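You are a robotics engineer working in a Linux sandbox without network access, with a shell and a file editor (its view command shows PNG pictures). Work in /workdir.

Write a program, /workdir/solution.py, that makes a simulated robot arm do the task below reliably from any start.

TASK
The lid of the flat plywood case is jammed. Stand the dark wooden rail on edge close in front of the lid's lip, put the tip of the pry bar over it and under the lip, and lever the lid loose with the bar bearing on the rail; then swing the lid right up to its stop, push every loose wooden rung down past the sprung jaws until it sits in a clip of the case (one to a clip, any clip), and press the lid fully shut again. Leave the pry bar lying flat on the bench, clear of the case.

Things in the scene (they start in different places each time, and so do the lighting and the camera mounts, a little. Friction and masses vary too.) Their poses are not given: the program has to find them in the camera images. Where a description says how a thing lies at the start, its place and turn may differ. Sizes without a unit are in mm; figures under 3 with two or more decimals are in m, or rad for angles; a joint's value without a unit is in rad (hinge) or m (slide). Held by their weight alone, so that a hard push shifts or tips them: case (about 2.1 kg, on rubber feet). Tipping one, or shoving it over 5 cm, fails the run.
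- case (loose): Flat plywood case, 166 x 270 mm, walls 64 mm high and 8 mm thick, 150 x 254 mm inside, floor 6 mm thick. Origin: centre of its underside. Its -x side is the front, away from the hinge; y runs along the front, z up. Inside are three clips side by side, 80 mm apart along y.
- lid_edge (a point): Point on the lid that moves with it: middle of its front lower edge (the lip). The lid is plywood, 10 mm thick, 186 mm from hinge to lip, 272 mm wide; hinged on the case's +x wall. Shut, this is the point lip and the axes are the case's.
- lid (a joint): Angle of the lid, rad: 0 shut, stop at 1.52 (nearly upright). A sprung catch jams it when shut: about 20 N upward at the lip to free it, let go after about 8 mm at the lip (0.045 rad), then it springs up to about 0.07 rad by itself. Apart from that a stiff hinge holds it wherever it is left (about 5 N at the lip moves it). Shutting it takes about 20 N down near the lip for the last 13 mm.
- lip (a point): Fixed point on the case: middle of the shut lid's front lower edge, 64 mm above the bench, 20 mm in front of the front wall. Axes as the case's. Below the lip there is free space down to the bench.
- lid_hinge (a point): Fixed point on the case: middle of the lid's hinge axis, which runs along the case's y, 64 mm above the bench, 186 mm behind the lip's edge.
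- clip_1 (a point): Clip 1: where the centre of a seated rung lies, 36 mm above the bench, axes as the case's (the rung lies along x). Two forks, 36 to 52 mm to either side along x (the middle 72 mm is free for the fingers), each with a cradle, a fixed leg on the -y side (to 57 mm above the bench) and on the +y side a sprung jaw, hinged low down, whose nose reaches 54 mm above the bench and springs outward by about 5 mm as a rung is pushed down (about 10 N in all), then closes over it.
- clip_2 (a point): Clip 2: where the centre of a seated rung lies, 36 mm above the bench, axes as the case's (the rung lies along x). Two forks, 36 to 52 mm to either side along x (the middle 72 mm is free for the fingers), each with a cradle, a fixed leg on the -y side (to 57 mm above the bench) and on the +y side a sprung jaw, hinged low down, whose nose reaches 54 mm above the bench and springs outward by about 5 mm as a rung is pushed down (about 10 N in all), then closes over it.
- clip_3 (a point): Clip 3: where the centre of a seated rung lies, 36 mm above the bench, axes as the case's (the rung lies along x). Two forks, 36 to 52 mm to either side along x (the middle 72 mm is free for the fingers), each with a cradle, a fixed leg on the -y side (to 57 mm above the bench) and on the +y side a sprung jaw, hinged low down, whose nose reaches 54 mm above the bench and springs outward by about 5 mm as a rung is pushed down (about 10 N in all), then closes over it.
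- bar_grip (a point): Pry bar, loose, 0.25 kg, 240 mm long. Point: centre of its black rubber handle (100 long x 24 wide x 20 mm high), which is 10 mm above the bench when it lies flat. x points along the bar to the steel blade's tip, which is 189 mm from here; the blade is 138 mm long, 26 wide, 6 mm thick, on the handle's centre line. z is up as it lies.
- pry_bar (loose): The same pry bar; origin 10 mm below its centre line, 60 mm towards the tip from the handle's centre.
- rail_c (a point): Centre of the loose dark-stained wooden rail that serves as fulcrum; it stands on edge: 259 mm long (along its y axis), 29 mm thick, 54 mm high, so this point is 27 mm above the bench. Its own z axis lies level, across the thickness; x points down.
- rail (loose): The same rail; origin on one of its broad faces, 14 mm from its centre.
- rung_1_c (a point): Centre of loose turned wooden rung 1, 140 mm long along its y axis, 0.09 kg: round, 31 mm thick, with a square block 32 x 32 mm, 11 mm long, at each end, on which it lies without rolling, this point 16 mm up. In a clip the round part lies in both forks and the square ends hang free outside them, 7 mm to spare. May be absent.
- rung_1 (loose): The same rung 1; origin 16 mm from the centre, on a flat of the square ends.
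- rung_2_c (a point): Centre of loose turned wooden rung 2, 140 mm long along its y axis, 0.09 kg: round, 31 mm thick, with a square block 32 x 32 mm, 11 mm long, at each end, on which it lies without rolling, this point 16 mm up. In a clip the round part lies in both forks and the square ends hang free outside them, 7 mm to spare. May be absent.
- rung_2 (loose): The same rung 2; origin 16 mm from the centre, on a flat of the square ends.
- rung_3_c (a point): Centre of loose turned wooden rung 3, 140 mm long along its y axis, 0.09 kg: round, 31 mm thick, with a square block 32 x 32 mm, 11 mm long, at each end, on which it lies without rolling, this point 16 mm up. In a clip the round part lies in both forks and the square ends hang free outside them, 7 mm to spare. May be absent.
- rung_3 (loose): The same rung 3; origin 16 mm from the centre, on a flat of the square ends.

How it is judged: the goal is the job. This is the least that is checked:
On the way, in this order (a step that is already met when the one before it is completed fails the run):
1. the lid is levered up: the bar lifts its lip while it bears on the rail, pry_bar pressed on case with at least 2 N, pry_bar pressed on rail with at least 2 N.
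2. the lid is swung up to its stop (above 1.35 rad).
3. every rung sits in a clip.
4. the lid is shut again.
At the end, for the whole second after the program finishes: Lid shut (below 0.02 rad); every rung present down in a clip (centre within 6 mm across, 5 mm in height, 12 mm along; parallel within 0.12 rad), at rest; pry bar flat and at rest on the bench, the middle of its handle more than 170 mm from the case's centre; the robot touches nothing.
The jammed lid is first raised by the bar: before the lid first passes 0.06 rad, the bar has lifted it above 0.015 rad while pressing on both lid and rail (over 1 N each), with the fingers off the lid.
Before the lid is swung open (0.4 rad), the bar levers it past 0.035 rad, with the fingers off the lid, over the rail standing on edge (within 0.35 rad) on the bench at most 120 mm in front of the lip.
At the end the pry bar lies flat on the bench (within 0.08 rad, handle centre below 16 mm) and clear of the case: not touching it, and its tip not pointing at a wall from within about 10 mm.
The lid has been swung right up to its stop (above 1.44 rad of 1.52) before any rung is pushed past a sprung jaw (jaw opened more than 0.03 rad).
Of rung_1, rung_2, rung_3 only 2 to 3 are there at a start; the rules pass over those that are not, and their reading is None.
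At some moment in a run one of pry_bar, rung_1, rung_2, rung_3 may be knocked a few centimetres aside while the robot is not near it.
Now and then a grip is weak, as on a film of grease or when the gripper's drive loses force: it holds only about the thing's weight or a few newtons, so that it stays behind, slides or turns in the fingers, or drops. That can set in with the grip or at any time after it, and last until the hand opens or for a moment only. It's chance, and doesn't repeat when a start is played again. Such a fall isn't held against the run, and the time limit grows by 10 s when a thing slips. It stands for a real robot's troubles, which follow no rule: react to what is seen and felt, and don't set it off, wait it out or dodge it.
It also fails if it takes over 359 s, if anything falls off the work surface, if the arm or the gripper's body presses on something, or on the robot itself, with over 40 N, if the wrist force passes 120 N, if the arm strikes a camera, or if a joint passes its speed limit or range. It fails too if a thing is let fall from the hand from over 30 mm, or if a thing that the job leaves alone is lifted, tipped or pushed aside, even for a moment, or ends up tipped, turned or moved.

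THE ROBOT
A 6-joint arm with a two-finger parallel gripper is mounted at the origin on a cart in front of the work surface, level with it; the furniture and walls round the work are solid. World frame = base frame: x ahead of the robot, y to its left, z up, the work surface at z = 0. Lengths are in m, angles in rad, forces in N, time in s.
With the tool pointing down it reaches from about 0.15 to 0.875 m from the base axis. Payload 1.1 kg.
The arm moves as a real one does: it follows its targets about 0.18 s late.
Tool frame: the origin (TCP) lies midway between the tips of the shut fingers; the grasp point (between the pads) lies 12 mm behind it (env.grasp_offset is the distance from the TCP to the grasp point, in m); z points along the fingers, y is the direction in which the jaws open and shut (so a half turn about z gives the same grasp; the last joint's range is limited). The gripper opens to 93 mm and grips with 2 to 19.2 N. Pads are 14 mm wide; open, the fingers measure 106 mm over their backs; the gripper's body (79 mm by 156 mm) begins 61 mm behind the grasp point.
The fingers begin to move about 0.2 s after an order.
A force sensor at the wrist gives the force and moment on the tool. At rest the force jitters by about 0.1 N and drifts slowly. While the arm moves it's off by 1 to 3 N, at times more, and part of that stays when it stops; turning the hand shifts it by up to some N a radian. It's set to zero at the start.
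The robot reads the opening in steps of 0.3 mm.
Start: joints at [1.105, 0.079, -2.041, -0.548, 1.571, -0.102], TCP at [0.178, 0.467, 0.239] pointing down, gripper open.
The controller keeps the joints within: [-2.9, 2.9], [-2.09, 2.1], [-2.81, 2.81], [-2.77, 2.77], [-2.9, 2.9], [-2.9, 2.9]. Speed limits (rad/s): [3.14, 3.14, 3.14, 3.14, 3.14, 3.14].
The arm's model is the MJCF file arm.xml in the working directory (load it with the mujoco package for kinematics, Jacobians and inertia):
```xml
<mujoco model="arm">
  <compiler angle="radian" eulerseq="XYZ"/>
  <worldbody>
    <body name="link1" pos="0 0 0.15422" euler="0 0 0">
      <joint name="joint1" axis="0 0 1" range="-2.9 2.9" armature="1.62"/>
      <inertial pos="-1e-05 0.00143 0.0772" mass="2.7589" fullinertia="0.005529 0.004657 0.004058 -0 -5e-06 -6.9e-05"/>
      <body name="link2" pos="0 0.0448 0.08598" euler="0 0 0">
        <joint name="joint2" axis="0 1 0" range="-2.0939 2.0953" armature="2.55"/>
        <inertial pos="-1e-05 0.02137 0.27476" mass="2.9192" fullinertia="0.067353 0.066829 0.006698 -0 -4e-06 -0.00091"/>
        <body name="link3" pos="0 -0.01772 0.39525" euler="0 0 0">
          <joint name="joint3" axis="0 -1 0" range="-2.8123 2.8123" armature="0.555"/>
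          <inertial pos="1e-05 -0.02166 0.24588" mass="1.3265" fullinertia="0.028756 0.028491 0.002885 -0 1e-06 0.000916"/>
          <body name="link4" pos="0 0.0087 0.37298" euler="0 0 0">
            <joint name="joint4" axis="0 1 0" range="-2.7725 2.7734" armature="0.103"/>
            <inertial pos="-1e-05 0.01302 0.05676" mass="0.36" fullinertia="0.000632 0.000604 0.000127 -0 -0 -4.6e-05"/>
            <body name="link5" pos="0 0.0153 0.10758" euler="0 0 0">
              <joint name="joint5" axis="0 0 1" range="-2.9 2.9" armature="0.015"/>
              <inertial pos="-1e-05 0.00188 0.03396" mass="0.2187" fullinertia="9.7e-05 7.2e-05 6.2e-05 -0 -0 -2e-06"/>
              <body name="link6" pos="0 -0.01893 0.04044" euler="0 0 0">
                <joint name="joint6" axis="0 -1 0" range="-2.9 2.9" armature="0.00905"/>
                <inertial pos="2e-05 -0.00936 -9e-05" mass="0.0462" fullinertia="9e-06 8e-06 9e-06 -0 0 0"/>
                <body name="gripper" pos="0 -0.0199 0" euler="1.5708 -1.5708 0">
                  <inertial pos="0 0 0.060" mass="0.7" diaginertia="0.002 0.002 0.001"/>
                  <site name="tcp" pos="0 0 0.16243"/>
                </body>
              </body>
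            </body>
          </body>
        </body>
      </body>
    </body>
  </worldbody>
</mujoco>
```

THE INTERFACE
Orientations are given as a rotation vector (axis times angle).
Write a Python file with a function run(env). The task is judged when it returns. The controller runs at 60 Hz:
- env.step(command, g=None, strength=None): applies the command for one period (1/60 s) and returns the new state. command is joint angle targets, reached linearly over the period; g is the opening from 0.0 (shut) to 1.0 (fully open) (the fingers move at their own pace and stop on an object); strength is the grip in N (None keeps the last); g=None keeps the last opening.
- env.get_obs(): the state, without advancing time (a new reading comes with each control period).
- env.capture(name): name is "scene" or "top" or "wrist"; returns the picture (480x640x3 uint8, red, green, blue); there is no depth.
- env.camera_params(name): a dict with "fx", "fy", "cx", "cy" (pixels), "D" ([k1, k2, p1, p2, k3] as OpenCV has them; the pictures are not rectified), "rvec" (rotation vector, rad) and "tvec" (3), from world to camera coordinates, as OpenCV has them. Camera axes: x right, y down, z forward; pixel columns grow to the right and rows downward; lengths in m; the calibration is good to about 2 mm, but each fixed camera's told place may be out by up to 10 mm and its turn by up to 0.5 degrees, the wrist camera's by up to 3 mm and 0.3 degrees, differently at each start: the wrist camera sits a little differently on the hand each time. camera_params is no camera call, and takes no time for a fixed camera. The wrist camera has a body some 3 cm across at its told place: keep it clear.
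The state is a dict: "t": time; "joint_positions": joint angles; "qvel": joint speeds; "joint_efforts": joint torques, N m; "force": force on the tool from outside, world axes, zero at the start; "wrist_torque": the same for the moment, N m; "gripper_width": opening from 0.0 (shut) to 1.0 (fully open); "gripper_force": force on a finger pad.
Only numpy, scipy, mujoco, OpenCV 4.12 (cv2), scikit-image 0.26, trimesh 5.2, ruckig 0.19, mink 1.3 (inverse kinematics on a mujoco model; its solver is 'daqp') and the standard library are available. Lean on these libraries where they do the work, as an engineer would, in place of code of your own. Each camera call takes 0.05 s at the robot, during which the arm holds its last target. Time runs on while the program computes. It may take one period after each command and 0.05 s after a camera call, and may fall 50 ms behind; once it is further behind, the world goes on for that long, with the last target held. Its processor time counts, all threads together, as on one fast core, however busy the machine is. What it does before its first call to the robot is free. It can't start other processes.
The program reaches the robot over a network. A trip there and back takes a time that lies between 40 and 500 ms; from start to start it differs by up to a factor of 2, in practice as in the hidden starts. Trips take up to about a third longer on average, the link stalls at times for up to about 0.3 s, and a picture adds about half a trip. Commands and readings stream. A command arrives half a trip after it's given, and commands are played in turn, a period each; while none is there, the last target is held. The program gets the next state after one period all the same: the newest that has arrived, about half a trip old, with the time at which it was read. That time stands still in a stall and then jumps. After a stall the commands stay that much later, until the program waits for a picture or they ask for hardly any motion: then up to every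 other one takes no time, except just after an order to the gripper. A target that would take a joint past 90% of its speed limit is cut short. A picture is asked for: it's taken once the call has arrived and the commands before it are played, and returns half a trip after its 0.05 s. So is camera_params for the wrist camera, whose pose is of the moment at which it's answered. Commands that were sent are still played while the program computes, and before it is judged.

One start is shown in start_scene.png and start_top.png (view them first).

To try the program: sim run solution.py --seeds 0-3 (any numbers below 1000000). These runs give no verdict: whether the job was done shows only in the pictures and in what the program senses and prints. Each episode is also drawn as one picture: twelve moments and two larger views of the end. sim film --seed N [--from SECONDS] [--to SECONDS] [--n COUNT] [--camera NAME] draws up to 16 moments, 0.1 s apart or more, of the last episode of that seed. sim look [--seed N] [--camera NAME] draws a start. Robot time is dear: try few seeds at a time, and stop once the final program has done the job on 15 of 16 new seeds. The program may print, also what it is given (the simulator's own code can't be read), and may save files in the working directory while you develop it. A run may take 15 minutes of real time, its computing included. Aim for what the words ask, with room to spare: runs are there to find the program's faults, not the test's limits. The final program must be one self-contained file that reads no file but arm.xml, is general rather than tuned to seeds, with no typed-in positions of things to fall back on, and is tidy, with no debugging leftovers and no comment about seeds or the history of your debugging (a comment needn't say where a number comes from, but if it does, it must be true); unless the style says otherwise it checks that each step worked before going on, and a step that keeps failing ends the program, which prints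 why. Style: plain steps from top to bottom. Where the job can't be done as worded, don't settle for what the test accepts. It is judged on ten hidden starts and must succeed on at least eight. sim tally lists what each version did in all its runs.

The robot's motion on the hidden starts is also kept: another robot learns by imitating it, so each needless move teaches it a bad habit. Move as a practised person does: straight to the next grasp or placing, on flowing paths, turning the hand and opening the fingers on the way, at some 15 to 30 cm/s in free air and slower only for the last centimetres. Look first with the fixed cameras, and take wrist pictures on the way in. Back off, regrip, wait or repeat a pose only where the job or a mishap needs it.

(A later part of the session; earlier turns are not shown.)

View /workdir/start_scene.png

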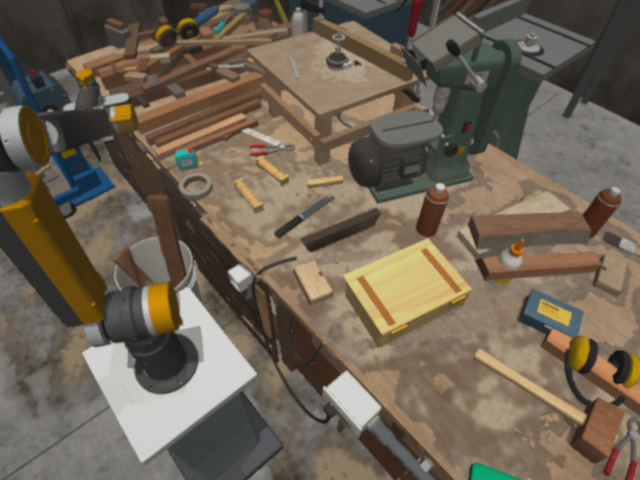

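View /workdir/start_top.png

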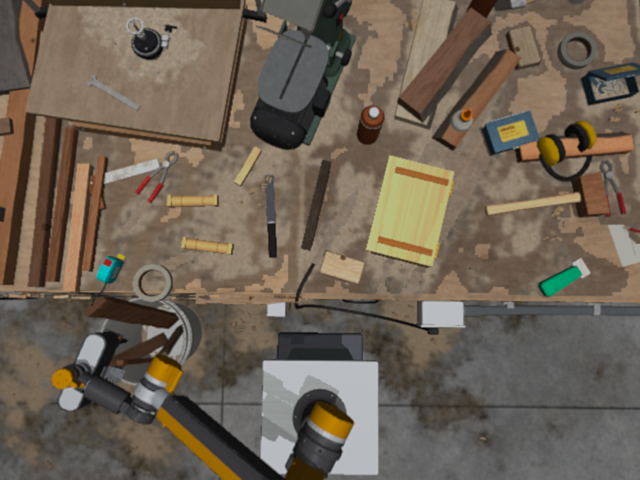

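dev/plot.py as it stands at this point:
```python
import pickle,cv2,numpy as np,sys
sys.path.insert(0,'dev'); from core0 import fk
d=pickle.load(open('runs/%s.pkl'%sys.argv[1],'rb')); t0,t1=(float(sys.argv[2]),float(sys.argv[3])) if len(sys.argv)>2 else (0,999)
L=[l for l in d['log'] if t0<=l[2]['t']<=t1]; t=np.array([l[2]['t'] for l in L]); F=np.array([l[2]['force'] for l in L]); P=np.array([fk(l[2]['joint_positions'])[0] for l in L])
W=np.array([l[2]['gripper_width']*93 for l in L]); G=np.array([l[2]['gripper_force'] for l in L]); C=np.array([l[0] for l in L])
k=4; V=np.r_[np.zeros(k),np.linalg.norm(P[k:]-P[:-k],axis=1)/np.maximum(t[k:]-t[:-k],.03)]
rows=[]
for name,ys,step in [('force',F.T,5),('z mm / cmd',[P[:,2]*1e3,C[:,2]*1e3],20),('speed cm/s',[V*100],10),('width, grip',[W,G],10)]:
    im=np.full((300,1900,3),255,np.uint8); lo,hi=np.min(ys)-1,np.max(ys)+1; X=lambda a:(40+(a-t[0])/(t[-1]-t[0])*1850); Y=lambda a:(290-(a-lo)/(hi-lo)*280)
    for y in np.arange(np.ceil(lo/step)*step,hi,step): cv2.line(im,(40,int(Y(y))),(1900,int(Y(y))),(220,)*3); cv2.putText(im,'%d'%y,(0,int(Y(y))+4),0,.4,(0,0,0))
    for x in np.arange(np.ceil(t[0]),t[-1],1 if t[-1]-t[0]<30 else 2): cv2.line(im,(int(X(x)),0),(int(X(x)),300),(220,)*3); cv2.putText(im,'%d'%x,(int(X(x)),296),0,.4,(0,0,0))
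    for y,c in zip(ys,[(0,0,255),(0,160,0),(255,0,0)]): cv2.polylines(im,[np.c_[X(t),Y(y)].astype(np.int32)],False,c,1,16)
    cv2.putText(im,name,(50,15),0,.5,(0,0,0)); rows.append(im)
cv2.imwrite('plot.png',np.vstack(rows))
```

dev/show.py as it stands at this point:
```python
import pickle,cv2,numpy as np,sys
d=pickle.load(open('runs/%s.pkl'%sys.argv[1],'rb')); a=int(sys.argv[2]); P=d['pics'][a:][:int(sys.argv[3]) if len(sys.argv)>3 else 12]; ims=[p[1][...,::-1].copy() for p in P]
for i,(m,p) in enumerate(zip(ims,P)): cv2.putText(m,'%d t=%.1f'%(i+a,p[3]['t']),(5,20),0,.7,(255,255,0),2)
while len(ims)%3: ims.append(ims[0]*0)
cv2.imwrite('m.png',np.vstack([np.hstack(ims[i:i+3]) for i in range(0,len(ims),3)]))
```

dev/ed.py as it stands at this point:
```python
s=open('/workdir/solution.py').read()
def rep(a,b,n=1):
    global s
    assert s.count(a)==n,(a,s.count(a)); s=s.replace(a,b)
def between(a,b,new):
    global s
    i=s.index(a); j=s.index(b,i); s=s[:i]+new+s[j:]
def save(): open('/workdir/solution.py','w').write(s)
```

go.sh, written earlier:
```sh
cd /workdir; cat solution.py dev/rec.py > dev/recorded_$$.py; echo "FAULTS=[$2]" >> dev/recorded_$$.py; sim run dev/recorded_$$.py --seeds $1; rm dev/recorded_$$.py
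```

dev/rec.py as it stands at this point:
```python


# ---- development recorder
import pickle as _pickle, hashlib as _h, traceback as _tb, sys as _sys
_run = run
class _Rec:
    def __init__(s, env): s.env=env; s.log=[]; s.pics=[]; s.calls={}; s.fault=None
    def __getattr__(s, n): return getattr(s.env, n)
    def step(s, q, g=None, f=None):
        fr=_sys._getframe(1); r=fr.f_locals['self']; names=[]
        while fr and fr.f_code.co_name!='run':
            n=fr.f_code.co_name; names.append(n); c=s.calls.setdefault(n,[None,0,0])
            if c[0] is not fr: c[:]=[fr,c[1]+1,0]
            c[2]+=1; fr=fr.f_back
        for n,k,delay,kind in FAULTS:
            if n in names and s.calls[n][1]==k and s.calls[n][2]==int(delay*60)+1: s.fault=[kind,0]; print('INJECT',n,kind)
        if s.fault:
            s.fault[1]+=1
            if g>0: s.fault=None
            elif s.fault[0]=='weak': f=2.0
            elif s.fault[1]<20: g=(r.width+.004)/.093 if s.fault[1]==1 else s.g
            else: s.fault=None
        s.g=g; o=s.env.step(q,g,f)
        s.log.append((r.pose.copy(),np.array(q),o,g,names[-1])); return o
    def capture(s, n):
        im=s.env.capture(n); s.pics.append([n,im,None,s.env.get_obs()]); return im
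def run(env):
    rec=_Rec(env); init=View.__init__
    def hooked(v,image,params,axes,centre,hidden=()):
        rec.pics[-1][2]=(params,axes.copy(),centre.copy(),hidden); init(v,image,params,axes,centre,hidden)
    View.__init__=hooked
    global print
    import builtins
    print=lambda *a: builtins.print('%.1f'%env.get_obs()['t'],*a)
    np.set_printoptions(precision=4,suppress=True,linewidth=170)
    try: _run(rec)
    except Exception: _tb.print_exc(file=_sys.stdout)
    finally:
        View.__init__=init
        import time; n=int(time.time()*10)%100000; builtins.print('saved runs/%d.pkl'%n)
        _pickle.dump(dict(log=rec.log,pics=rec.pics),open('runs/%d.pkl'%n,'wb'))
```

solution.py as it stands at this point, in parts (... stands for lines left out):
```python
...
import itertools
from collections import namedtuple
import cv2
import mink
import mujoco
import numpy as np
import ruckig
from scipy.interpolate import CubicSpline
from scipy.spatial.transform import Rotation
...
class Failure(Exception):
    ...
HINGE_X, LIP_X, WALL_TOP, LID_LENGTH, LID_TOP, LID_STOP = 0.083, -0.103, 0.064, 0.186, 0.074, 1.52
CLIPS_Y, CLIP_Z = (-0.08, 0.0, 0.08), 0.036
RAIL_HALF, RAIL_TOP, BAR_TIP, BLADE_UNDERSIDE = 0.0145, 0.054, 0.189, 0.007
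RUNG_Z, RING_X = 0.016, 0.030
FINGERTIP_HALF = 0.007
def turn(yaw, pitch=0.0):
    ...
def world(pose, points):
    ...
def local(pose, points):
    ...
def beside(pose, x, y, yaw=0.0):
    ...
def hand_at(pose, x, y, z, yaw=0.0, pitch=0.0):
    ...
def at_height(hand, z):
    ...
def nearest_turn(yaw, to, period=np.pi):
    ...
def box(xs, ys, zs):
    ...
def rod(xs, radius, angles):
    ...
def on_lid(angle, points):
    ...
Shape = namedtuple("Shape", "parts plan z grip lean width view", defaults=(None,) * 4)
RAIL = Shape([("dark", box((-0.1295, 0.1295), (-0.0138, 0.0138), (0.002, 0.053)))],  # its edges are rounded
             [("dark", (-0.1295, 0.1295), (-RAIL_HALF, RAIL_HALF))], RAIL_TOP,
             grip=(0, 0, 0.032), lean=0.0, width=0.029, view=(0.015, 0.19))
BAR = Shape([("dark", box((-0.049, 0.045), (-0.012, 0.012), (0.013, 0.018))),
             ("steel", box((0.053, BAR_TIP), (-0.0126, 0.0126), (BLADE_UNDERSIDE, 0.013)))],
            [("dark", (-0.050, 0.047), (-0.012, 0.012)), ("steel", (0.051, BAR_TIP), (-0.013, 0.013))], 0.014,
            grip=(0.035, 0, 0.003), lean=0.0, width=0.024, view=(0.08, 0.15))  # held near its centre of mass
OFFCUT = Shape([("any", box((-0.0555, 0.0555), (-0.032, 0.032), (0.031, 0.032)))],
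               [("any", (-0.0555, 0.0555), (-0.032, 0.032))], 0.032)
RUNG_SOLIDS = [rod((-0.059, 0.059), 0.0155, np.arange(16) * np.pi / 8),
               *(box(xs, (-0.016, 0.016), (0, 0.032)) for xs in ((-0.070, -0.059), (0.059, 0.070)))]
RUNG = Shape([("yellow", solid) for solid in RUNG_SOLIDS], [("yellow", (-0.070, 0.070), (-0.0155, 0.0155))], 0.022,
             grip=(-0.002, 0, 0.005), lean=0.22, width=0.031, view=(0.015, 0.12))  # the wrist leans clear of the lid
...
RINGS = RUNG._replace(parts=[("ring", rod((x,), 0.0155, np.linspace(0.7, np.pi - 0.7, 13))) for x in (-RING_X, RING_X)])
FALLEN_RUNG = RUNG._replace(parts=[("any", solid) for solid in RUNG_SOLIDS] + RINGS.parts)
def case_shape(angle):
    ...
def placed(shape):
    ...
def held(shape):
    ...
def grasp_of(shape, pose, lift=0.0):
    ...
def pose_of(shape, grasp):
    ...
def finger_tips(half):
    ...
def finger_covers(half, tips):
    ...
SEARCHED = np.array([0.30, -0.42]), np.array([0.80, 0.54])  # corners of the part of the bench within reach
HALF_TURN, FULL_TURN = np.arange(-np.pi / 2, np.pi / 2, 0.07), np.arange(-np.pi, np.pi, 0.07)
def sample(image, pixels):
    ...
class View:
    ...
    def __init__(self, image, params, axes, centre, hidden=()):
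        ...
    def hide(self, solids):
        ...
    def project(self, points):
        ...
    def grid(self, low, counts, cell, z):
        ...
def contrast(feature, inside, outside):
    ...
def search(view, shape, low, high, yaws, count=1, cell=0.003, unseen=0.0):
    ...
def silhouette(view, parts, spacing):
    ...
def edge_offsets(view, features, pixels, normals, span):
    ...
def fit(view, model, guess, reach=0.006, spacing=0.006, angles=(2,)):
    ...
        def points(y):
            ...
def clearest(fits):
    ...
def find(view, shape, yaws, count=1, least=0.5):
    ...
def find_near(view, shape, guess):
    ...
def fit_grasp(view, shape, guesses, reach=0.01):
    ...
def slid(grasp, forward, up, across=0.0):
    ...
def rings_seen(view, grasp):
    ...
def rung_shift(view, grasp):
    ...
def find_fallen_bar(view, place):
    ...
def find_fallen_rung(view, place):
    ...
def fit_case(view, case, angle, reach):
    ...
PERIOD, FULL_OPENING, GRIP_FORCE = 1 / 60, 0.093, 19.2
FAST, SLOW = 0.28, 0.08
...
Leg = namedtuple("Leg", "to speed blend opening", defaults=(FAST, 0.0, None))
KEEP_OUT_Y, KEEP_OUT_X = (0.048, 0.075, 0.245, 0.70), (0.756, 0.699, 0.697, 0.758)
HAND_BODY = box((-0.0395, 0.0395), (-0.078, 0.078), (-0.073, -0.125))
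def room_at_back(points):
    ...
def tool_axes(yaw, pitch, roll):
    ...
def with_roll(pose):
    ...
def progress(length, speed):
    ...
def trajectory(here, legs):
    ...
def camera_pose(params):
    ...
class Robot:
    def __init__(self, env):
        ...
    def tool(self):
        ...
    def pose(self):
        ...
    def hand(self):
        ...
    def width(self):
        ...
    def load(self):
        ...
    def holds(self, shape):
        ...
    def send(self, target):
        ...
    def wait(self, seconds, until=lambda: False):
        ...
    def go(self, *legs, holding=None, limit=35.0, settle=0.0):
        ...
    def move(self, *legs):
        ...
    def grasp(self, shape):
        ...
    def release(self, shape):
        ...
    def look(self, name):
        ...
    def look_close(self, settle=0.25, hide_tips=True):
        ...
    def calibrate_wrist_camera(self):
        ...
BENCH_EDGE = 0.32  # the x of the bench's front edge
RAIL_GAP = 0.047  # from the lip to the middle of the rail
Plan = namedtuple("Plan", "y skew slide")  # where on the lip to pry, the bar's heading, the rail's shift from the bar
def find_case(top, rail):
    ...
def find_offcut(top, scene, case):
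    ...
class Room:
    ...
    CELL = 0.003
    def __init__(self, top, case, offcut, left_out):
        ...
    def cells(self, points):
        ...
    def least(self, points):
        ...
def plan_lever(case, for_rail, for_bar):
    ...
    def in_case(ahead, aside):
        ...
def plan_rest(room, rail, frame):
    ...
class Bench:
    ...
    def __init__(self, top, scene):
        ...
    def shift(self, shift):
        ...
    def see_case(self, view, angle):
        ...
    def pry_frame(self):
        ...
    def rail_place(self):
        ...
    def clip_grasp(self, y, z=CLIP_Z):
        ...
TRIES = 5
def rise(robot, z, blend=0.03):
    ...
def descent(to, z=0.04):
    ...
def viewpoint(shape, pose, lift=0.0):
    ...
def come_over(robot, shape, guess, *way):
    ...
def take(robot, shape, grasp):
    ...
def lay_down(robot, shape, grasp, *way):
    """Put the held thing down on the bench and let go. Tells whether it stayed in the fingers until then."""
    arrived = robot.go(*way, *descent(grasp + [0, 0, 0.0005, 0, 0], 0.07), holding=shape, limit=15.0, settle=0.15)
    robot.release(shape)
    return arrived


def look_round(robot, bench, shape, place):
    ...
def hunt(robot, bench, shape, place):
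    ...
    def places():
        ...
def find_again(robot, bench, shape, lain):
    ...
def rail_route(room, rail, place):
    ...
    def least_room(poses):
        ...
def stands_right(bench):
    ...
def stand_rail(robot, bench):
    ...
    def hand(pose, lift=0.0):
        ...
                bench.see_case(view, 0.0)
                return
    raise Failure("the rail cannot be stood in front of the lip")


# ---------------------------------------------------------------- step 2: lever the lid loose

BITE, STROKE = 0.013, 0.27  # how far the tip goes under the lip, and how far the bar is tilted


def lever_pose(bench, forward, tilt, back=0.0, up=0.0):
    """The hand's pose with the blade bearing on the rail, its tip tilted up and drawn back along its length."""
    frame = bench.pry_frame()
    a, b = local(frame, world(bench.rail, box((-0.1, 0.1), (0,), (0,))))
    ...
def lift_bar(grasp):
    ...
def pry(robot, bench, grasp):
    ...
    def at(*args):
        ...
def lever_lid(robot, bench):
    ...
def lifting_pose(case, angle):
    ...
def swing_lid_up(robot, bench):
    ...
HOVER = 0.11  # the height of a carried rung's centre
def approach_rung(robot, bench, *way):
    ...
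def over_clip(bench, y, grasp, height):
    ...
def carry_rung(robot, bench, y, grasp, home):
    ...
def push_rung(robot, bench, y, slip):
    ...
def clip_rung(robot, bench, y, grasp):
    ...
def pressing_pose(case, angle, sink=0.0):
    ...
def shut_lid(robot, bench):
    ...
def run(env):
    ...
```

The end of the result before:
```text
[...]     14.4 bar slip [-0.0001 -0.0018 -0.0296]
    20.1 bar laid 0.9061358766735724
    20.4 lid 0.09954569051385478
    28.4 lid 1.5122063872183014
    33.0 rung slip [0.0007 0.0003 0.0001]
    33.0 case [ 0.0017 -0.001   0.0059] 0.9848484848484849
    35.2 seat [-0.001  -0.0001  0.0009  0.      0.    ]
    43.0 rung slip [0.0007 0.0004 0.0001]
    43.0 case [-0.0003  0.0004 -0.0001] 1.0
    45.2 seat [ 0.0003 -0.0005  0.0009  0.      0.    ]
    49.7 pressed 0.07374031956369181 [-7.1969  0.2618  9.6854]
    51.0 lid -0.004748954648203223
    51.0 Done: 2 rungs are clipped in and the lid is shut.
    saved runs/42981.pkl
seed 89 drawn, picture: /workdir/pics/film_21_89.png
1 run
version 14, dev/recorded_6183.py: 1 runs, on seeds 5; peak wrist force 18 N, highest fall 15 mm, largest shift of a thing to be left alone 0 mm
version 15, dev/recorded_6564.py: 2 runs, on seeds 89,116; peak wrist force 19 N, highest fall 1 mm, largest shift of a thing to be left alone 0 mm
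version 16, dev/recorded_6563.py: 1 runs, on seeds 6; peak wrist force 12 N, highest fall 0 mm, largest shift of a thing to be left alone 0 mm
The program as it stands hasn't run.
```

```bash
cd /workdir && python dev/plot.py 43558 12 42; python dev/show.py 43558 6 12
```

View /workdir/plot.png

View /workdir/m.png

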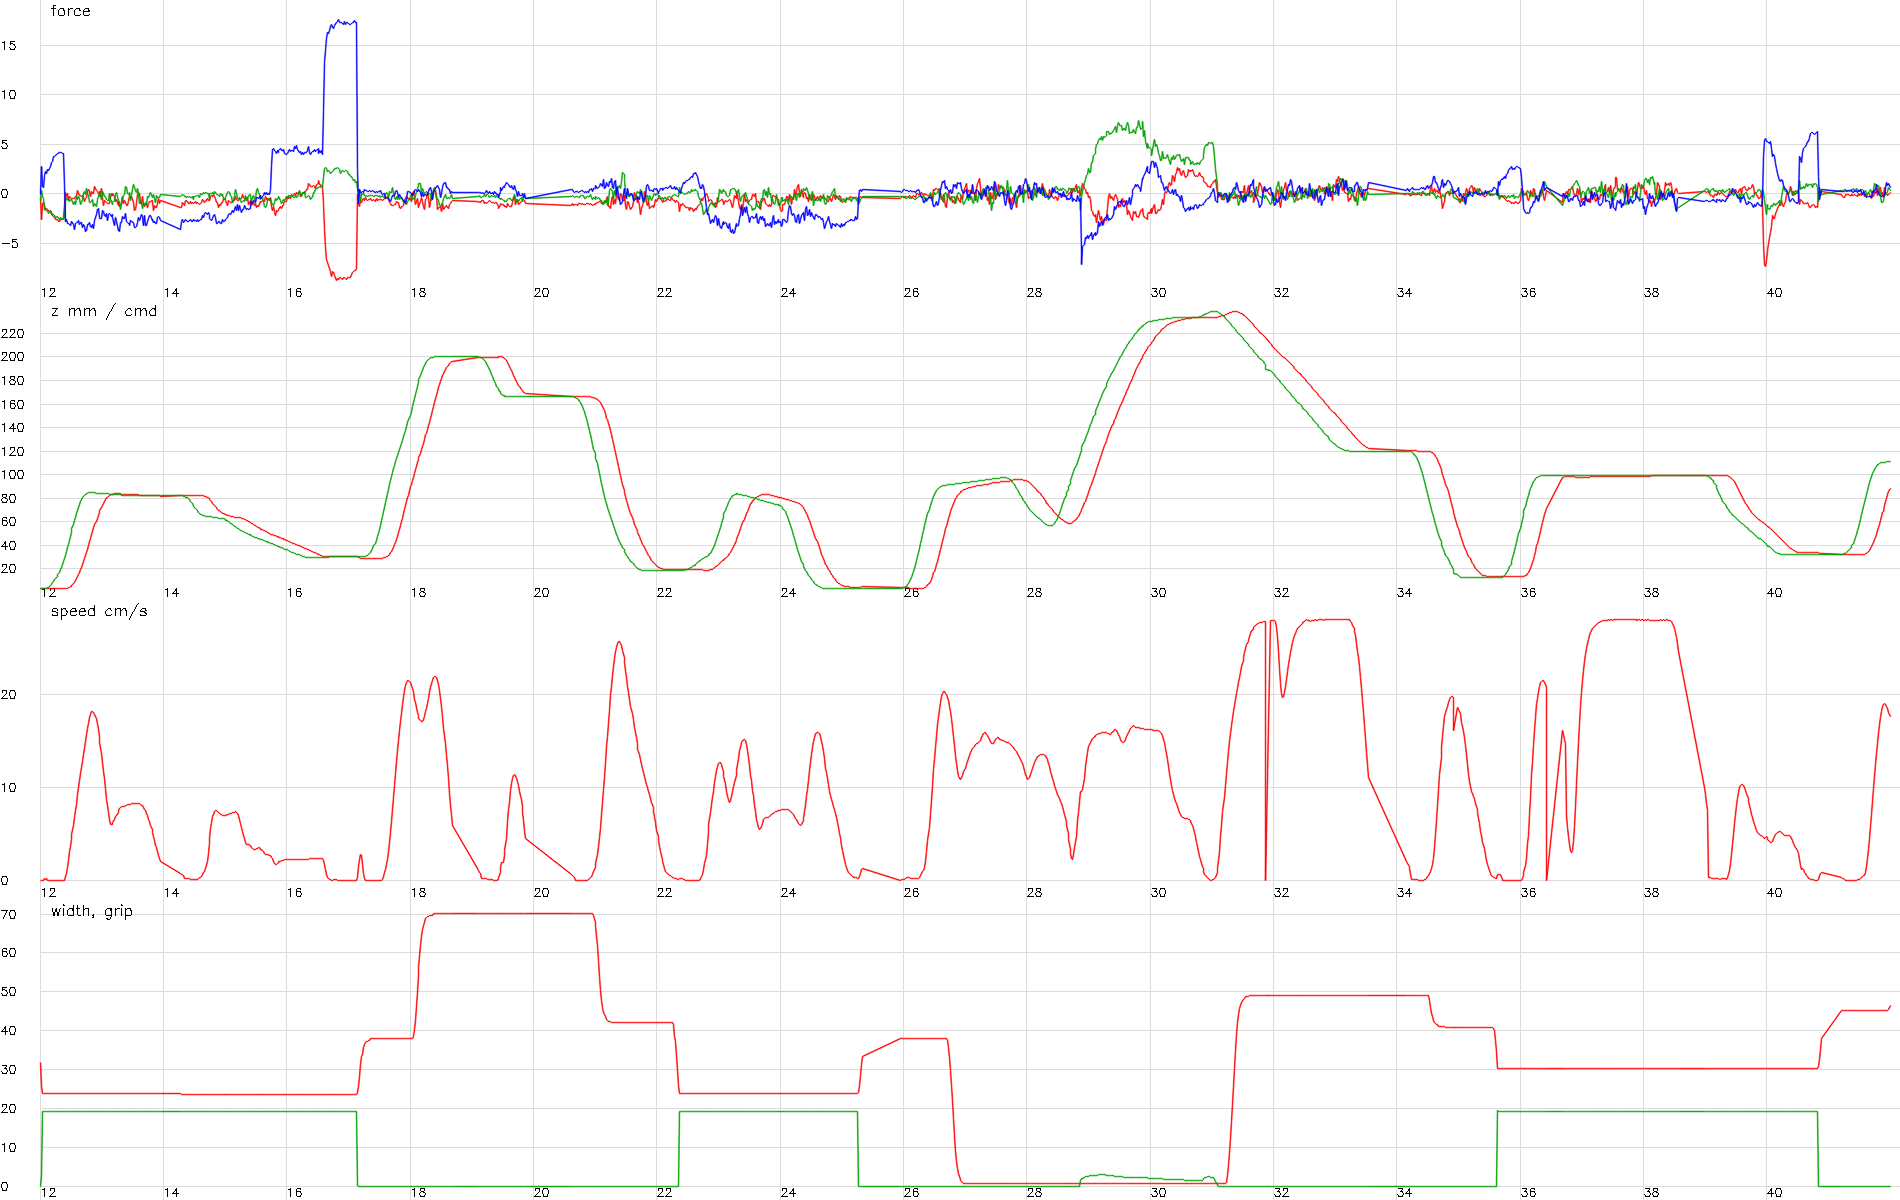

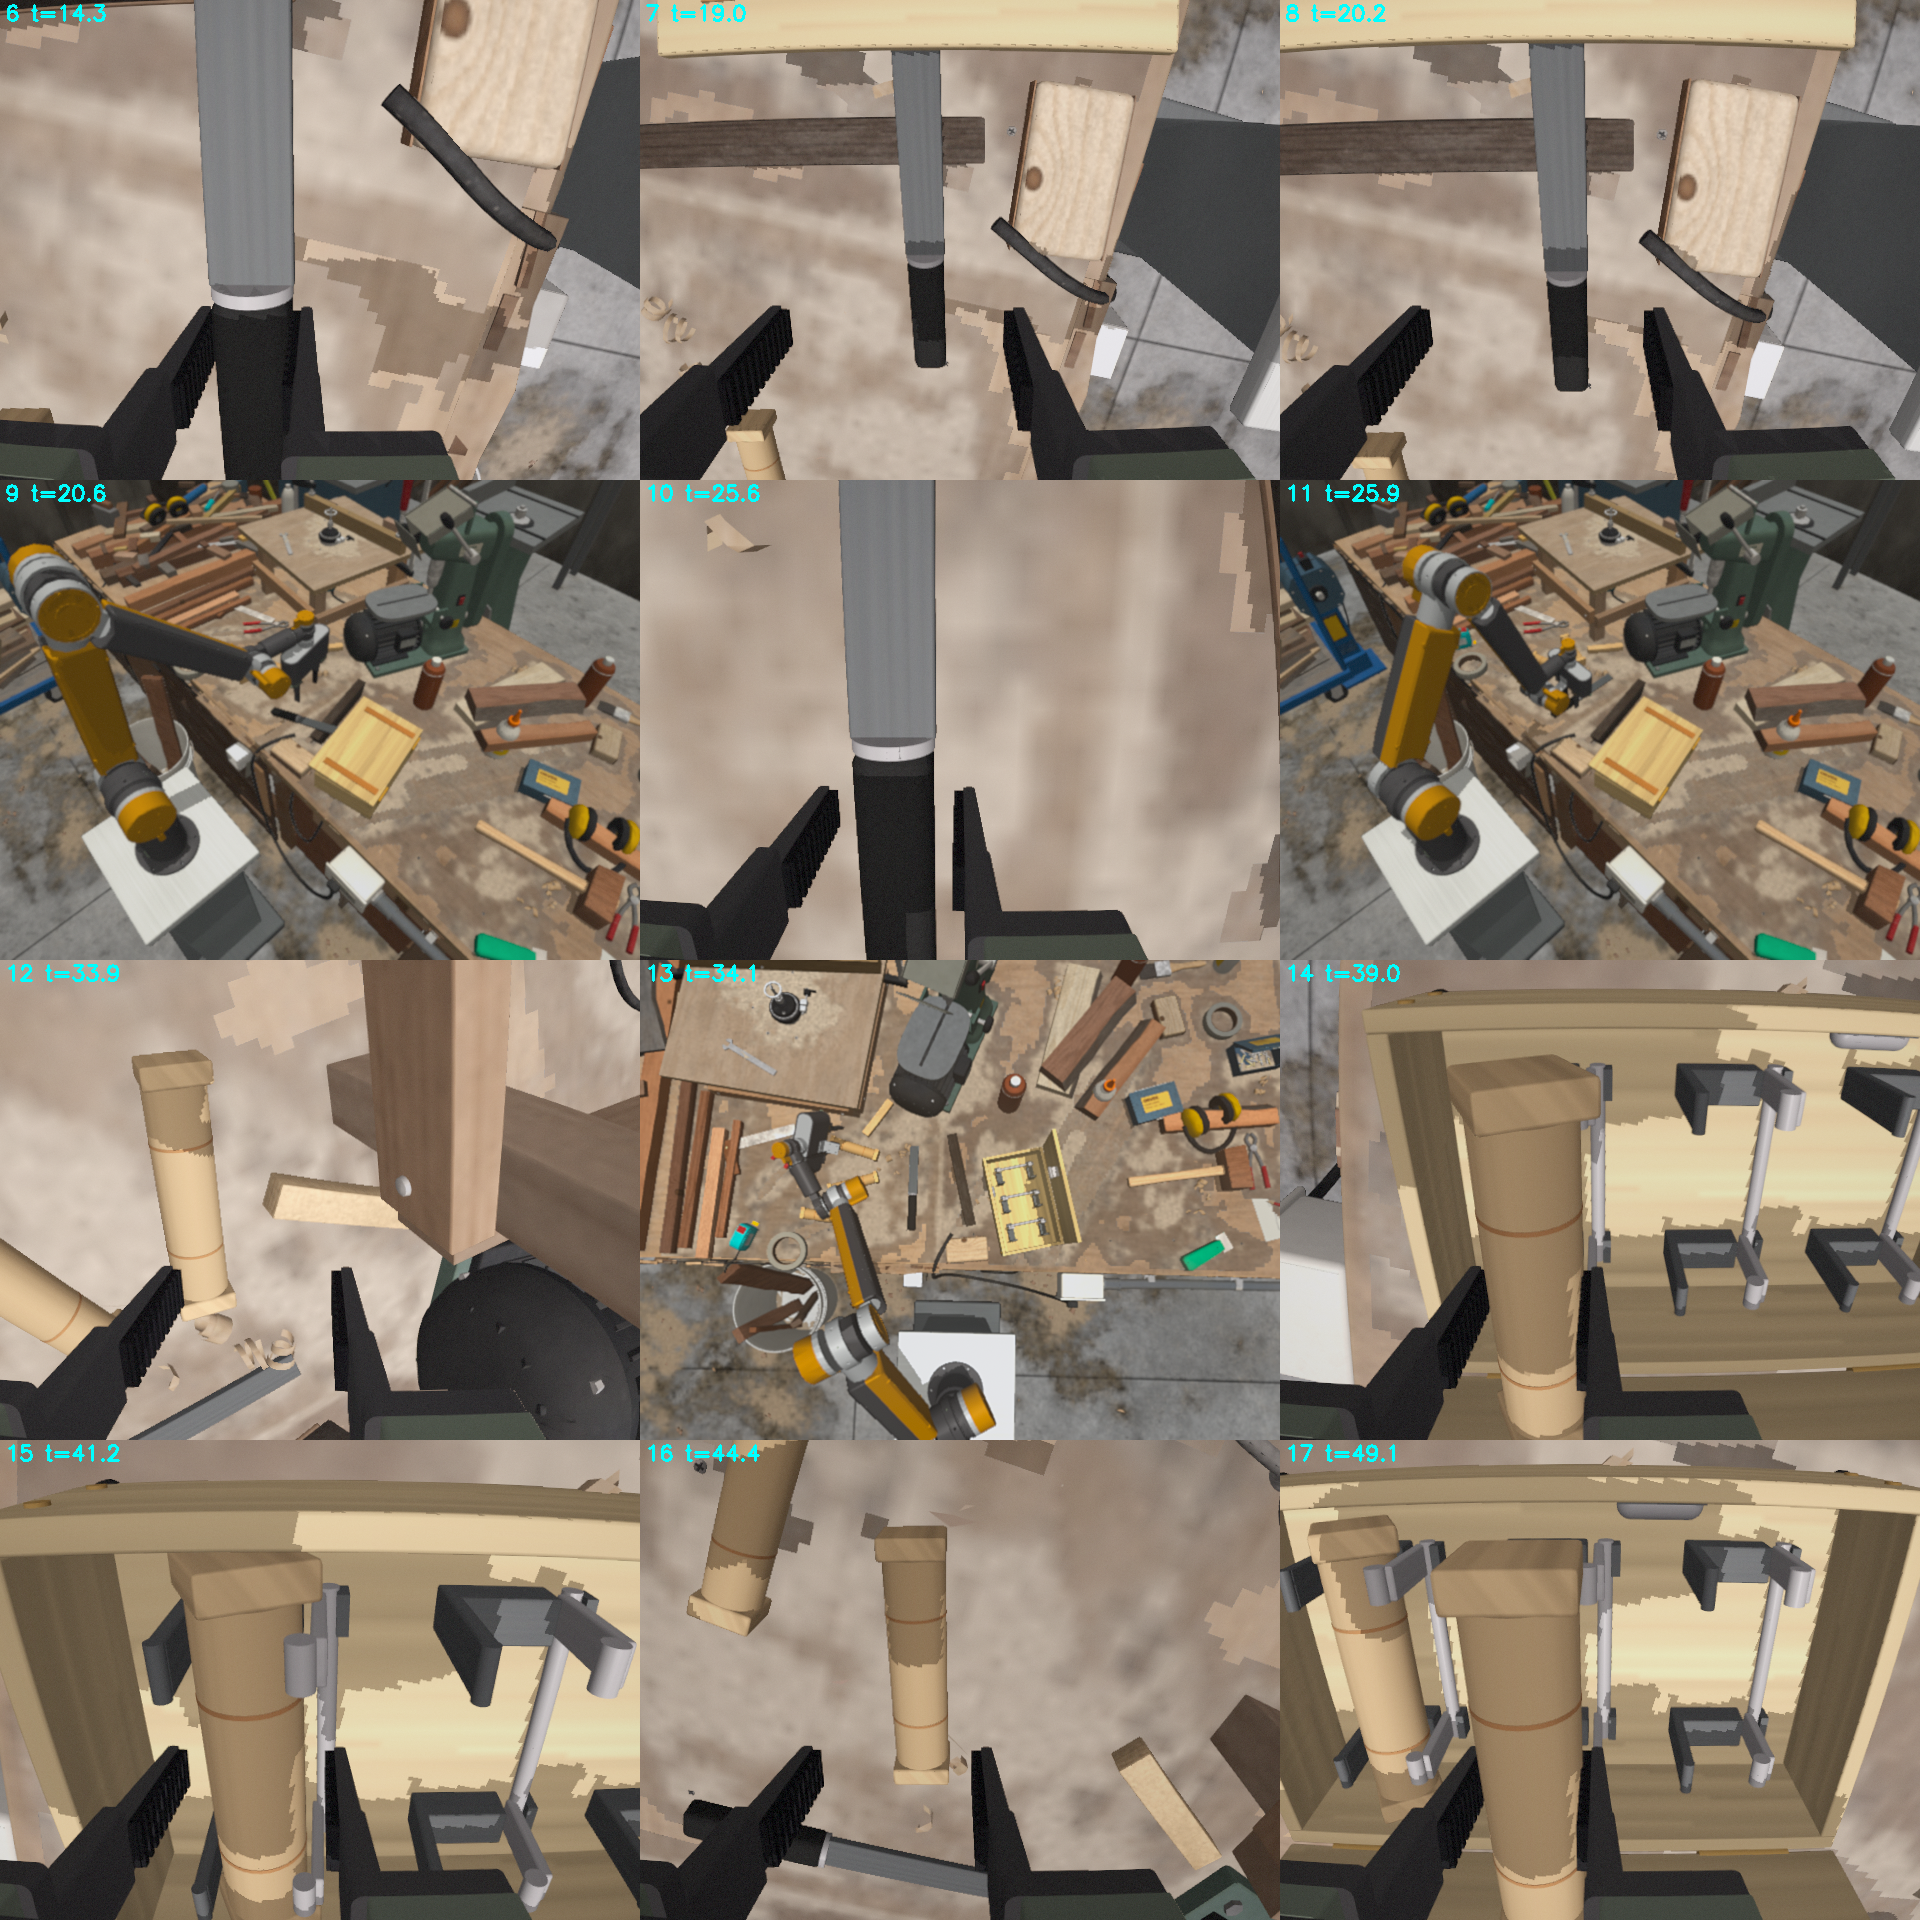

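```bash
cd /workdir && python - <<'E'
import sys; sys.path.insert(0,'dev')
from ed import *
rep("BITE, STROKE = 0.013, 0.27  # how far the tip goes under the lip, and how far the bar is tilted","BITE, STROKE = 0.013, 0.25  # how far the tip goes under the lip, and the tilt that leaves the butt just off the bench")
rep("holding=shape, limit=15.0, settle=0.15)","holding=shape, limit=25.0, settle=0.15)")
save()
r=open('dev/rec.py').read()
r=r.replace("""            if n in names and s.calls[n][1]==k and s.calls[n][2]==int(delay*60)+1: s.fault""","""            if isinstance(delay,str):
                hit=n in names and s.calls[n][1]==k and (n,k) not in s.done and local(s.calls[n][0].f_locals['bench'].case,r.pose[:3])[0]>float(delay)
                if hit: s.done.add((n,k))
            else: hit=n in names and s.calls[n][1]==k and s.calls[n][2]==int(delay*60)+1
            if hit: s.fault""").replace("s.fault=None\n    def __getattr__","s.fault=None; s.done=set()\n    def __getattr__")
open('dev/rec.py','w').write(r)
E
sh dev/go.sh 11 "('carry_rung',1,'-0.24','drop')" > o1.txt 2>&1 &
sh dev/go.sh 12 "('carry_rung',2,'-0.18','drop')" > o2.txt 2>&1 &
sh dev/go.sh 13 "('carry_rung',2,'-0.11','drop')" > o3.txt 2>&1 &
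wait; tail -n 60 o1.txt o2.txt o3.txt;  sim tally | tail -4
```

```text
==> o1.txt <==
seed 11: ran (68.76 s, 0.62 s of it while the program computed)
  peaks (forces smoothed over 0.04 s; joint_speed as a share of its limit): {'wrist_N': 27.07, 'joint_speed': 0.52}
  printed:
    1.4 Plan(y=np.float64(0.0), skew=np.float64(0.0), slide=np.float64(0.0)) [ 0.5424 -0.28   -1.8035] 2
    8.8 rail [0.0001 0.0003 0.0009] 1.0
    8.8 case [ 0.0002  0.0007 -0.007 ] 1.0
    15.9 bar slip [-0.0008 -0.0052  0.1222]
    18.5 bar laid 0.9056603773584906
    18.8 lid 0.02177767088671172
    21.7 bar slip [-0.0006 -0.0015 -0.0204]
    27.3 bar laid 0.907710979823713
    27.6 lid 0.08639646369124213
    37.6 lid 1.505486544581714
    40.1 seat None
    42.1 found [0.6398 0.3687 0.005  1.6524 0.22  ] [ 0.1651  0.6316 -0.02    0.3182  0.    ]
    47.4 rung slip [-0.0003 -0.0001  0.0002]
    47.4 case [-0.0011  0.0007 -0.0025] 0.9850746268656716
    49.8 seat [-0.0013 -0.0001  0.0009  0.      0.    ]
    59.0 rung slip [0.0003 0.0002 0.0001]
    59.0 case [-0.0001  0.0001 -0.0009] 1.0
    61.3 seat [ 0.0003 -0.0011  0.0004  0.      0.    ]
    65.8 pressed 0.07424485079159787 [-0.0139 -0.8905  0.9137]
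    67.3 lid -0.0034024407480964134
    67.3 Done: 2 rungs are clipped in and the lid is shut.
    saved runs/46270.pkl
seed 11 drawn, picture: /workdir/pics/film_22_11.png
1 run

==> o2.txt <==
seed 12: ran (112.27 s, 0.53 s of it while the program computed)
  peaks (forces smoothed over 0.04 s; joint_speed as a share of its limit): {'wrist_N': 38.49, 'joint_speed': 0.56}
  printed:
    1.1 Plan(y=np.float64(-0.03), skew=np.float64(0.0), slide=np.float64(0.030000000000000013)) [ 0.5701 -0.1834 -1.7341] 3
    8.0 rail [-0.      0.0002 -0.0012] 1.0
    8.0 case [-0.0002 -0.001  -0.0017] 1.0
    14.2 bar slip [-0.0001 -0.0021 -0.032 ]
    19.9 bar laid 0.9206636764385082
    20.1 lid 0.09229256494459133
    28.4 lid 1.5186362555858164
    33.3 rung slip [ 0.0002 -0.0001  0.0001]
    33.3 case [ 0.0003 -0.0016  0.007 ] 0.9848484848484849
    35.5 seat [ 0.001  -0.0008  0.0005  0.      0.    ]
    42.2 INJECT carry_rung drop
    43.2 seat None
    51.5 found [0.4456 0.285  0.005  1.6941 0.22  ] [-0.1218  0.4786 -0.02    0.2908  0.    ]
    56.2 rung slip [ 0.0007 -0.0005  0.0002]
    56.2 case [-0.0003  0.0012 -0.0001] 1.0
    58.4 seat [ 0.0006 -0.0004  0.0001  0.      0.    ]
    72.8 rung slip [ 0.0209  0.0171 -0.0025]
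    75.5 seat None
    76.8 found [ 0.5918 -0.005   0.005   1.5897  0.22  ] [-0.0542  0.2008 -0.02    0.1864  0.    ]
    80.5 rung slip None
    83.2 seat None
    87.1 found [ 0.5879 -0.0006  0.0331  1.5781  0.52  ] [-0.058   0.2052  0.0081  0.1749  0.3   ]
    91.0 rung slip [ 0.0121  0.0106 -0.002 ]
    93.7 seat None
    94.9 found [ 0.5879 -0.0029  0.005   1.5864  0.22  ] [-0.058   0.2029 -0.02    0.1831  0.    ]
    98.6 rung slip None
    101.4 seat None
    102.9 found [ 0.5869 -0.0018  0.005   1.5813  0.22  ] [-0.059   0.204  -0.02    0.1781  0.    ]
    106.6 rung slip None
    109.3 seat None
    110.8 found [ 0.5893 -0.      0.005   1.576   0.22  ] [-0.0566  0.2058 -0.02    0.1727  0.    ]
    110.8 Stopped: a rung does not go into its clip.
    saved runs/47487.pkl
seed 12 drawn, picture: /workdir/pics/film_23_12.png
1 run

==> o3.txt <==
seed 13: ran (73.78 s, 0.62 s of it while the program computed)
  peaks (forces smoothed over 0.04 s; joint_speed as a share of its limit): {'wrist_N': 14.15, 'joint_speed': 0.57}
  printed:
    1.5 Plan(y=np.float64(0.0), skew=np.float64(0.0), slide=np.float64(0.030000000000000013)) [ 0.554  -0.2206 -1.6943] 3
    8.7 rail [0.     0.0002 0.0009] 1.0
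    8.7 case [ 0.0002  0.0019 -0.0003] 1.0
    15.4 bar slip [-0.0008 -0.0015 -0.0376]
    20.9 bar laid 0.9064712056573832
    21.2 lid 0.08894287597256453
    29.9 lid 1.5177136702826033
    35.0 rung slip [-0.0022 -0.0002  0.0003]
    35.0 case [0.0001 0.0021 0.0053] 1.0
    37.4 seat [-0.0006 -0.0002  0.0002  0.      0.    ]
    44.9 INJECT carry_rung drop
    46.1 rung slip None
    46.1 seat None
    49.3 found [ 0.5385 -0.1375  0.067   1.6642  0.3417] [-0.006   0.0892  0.042   0.2169  0.1217]
    52.6 rung slip [-0.0001  0.0012  0.0003]
    52.6 case [-0.0005  0.0006 -0.0018] 1.0
    55.0 seat [ 0.0004 -0.0018 -0.0004  0.      0.    ]
    63.7 rung slip [-0.0011 -0.0006  0.0004]
    63.7 case [0.0005 0.     0.    ] 0.9825828494447651
    66.2 seat [ 0.0002 -0.0001 -0.      0.      0.    ]
    70.8 pressed 0.07373181519214916 [-7.2652  0.9055 10.4197]
    72.3 lid -0.0036975645674888
    72.3 Done: 3 rungs are clipped in and the lid is shut.
    saved runs/46115.pkl
seed 13 drawn, picture: /workdir/pics/film_24_13.png
1 run
version 17, dev/recorded_6703.py: 1 runs, on seeds 13; peak wrist force 14 N, highest fall 17 mm, largest shift of a thing to be left alone 1 mm
version 18, dev/recorded_6701.py: 1 runs, on seeds 11; peak wrist force 27 N, highest fall 0 mm, largest shift of a thing to be left alone 0 mm
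version 19, dev/recorded_6702.py: 1 runs, on seeds 12; peak wrist force 38 N, highest fall 23 mm, largest shift of a thing to be left alone 0 mm
The program as it stands hasn't run.
```

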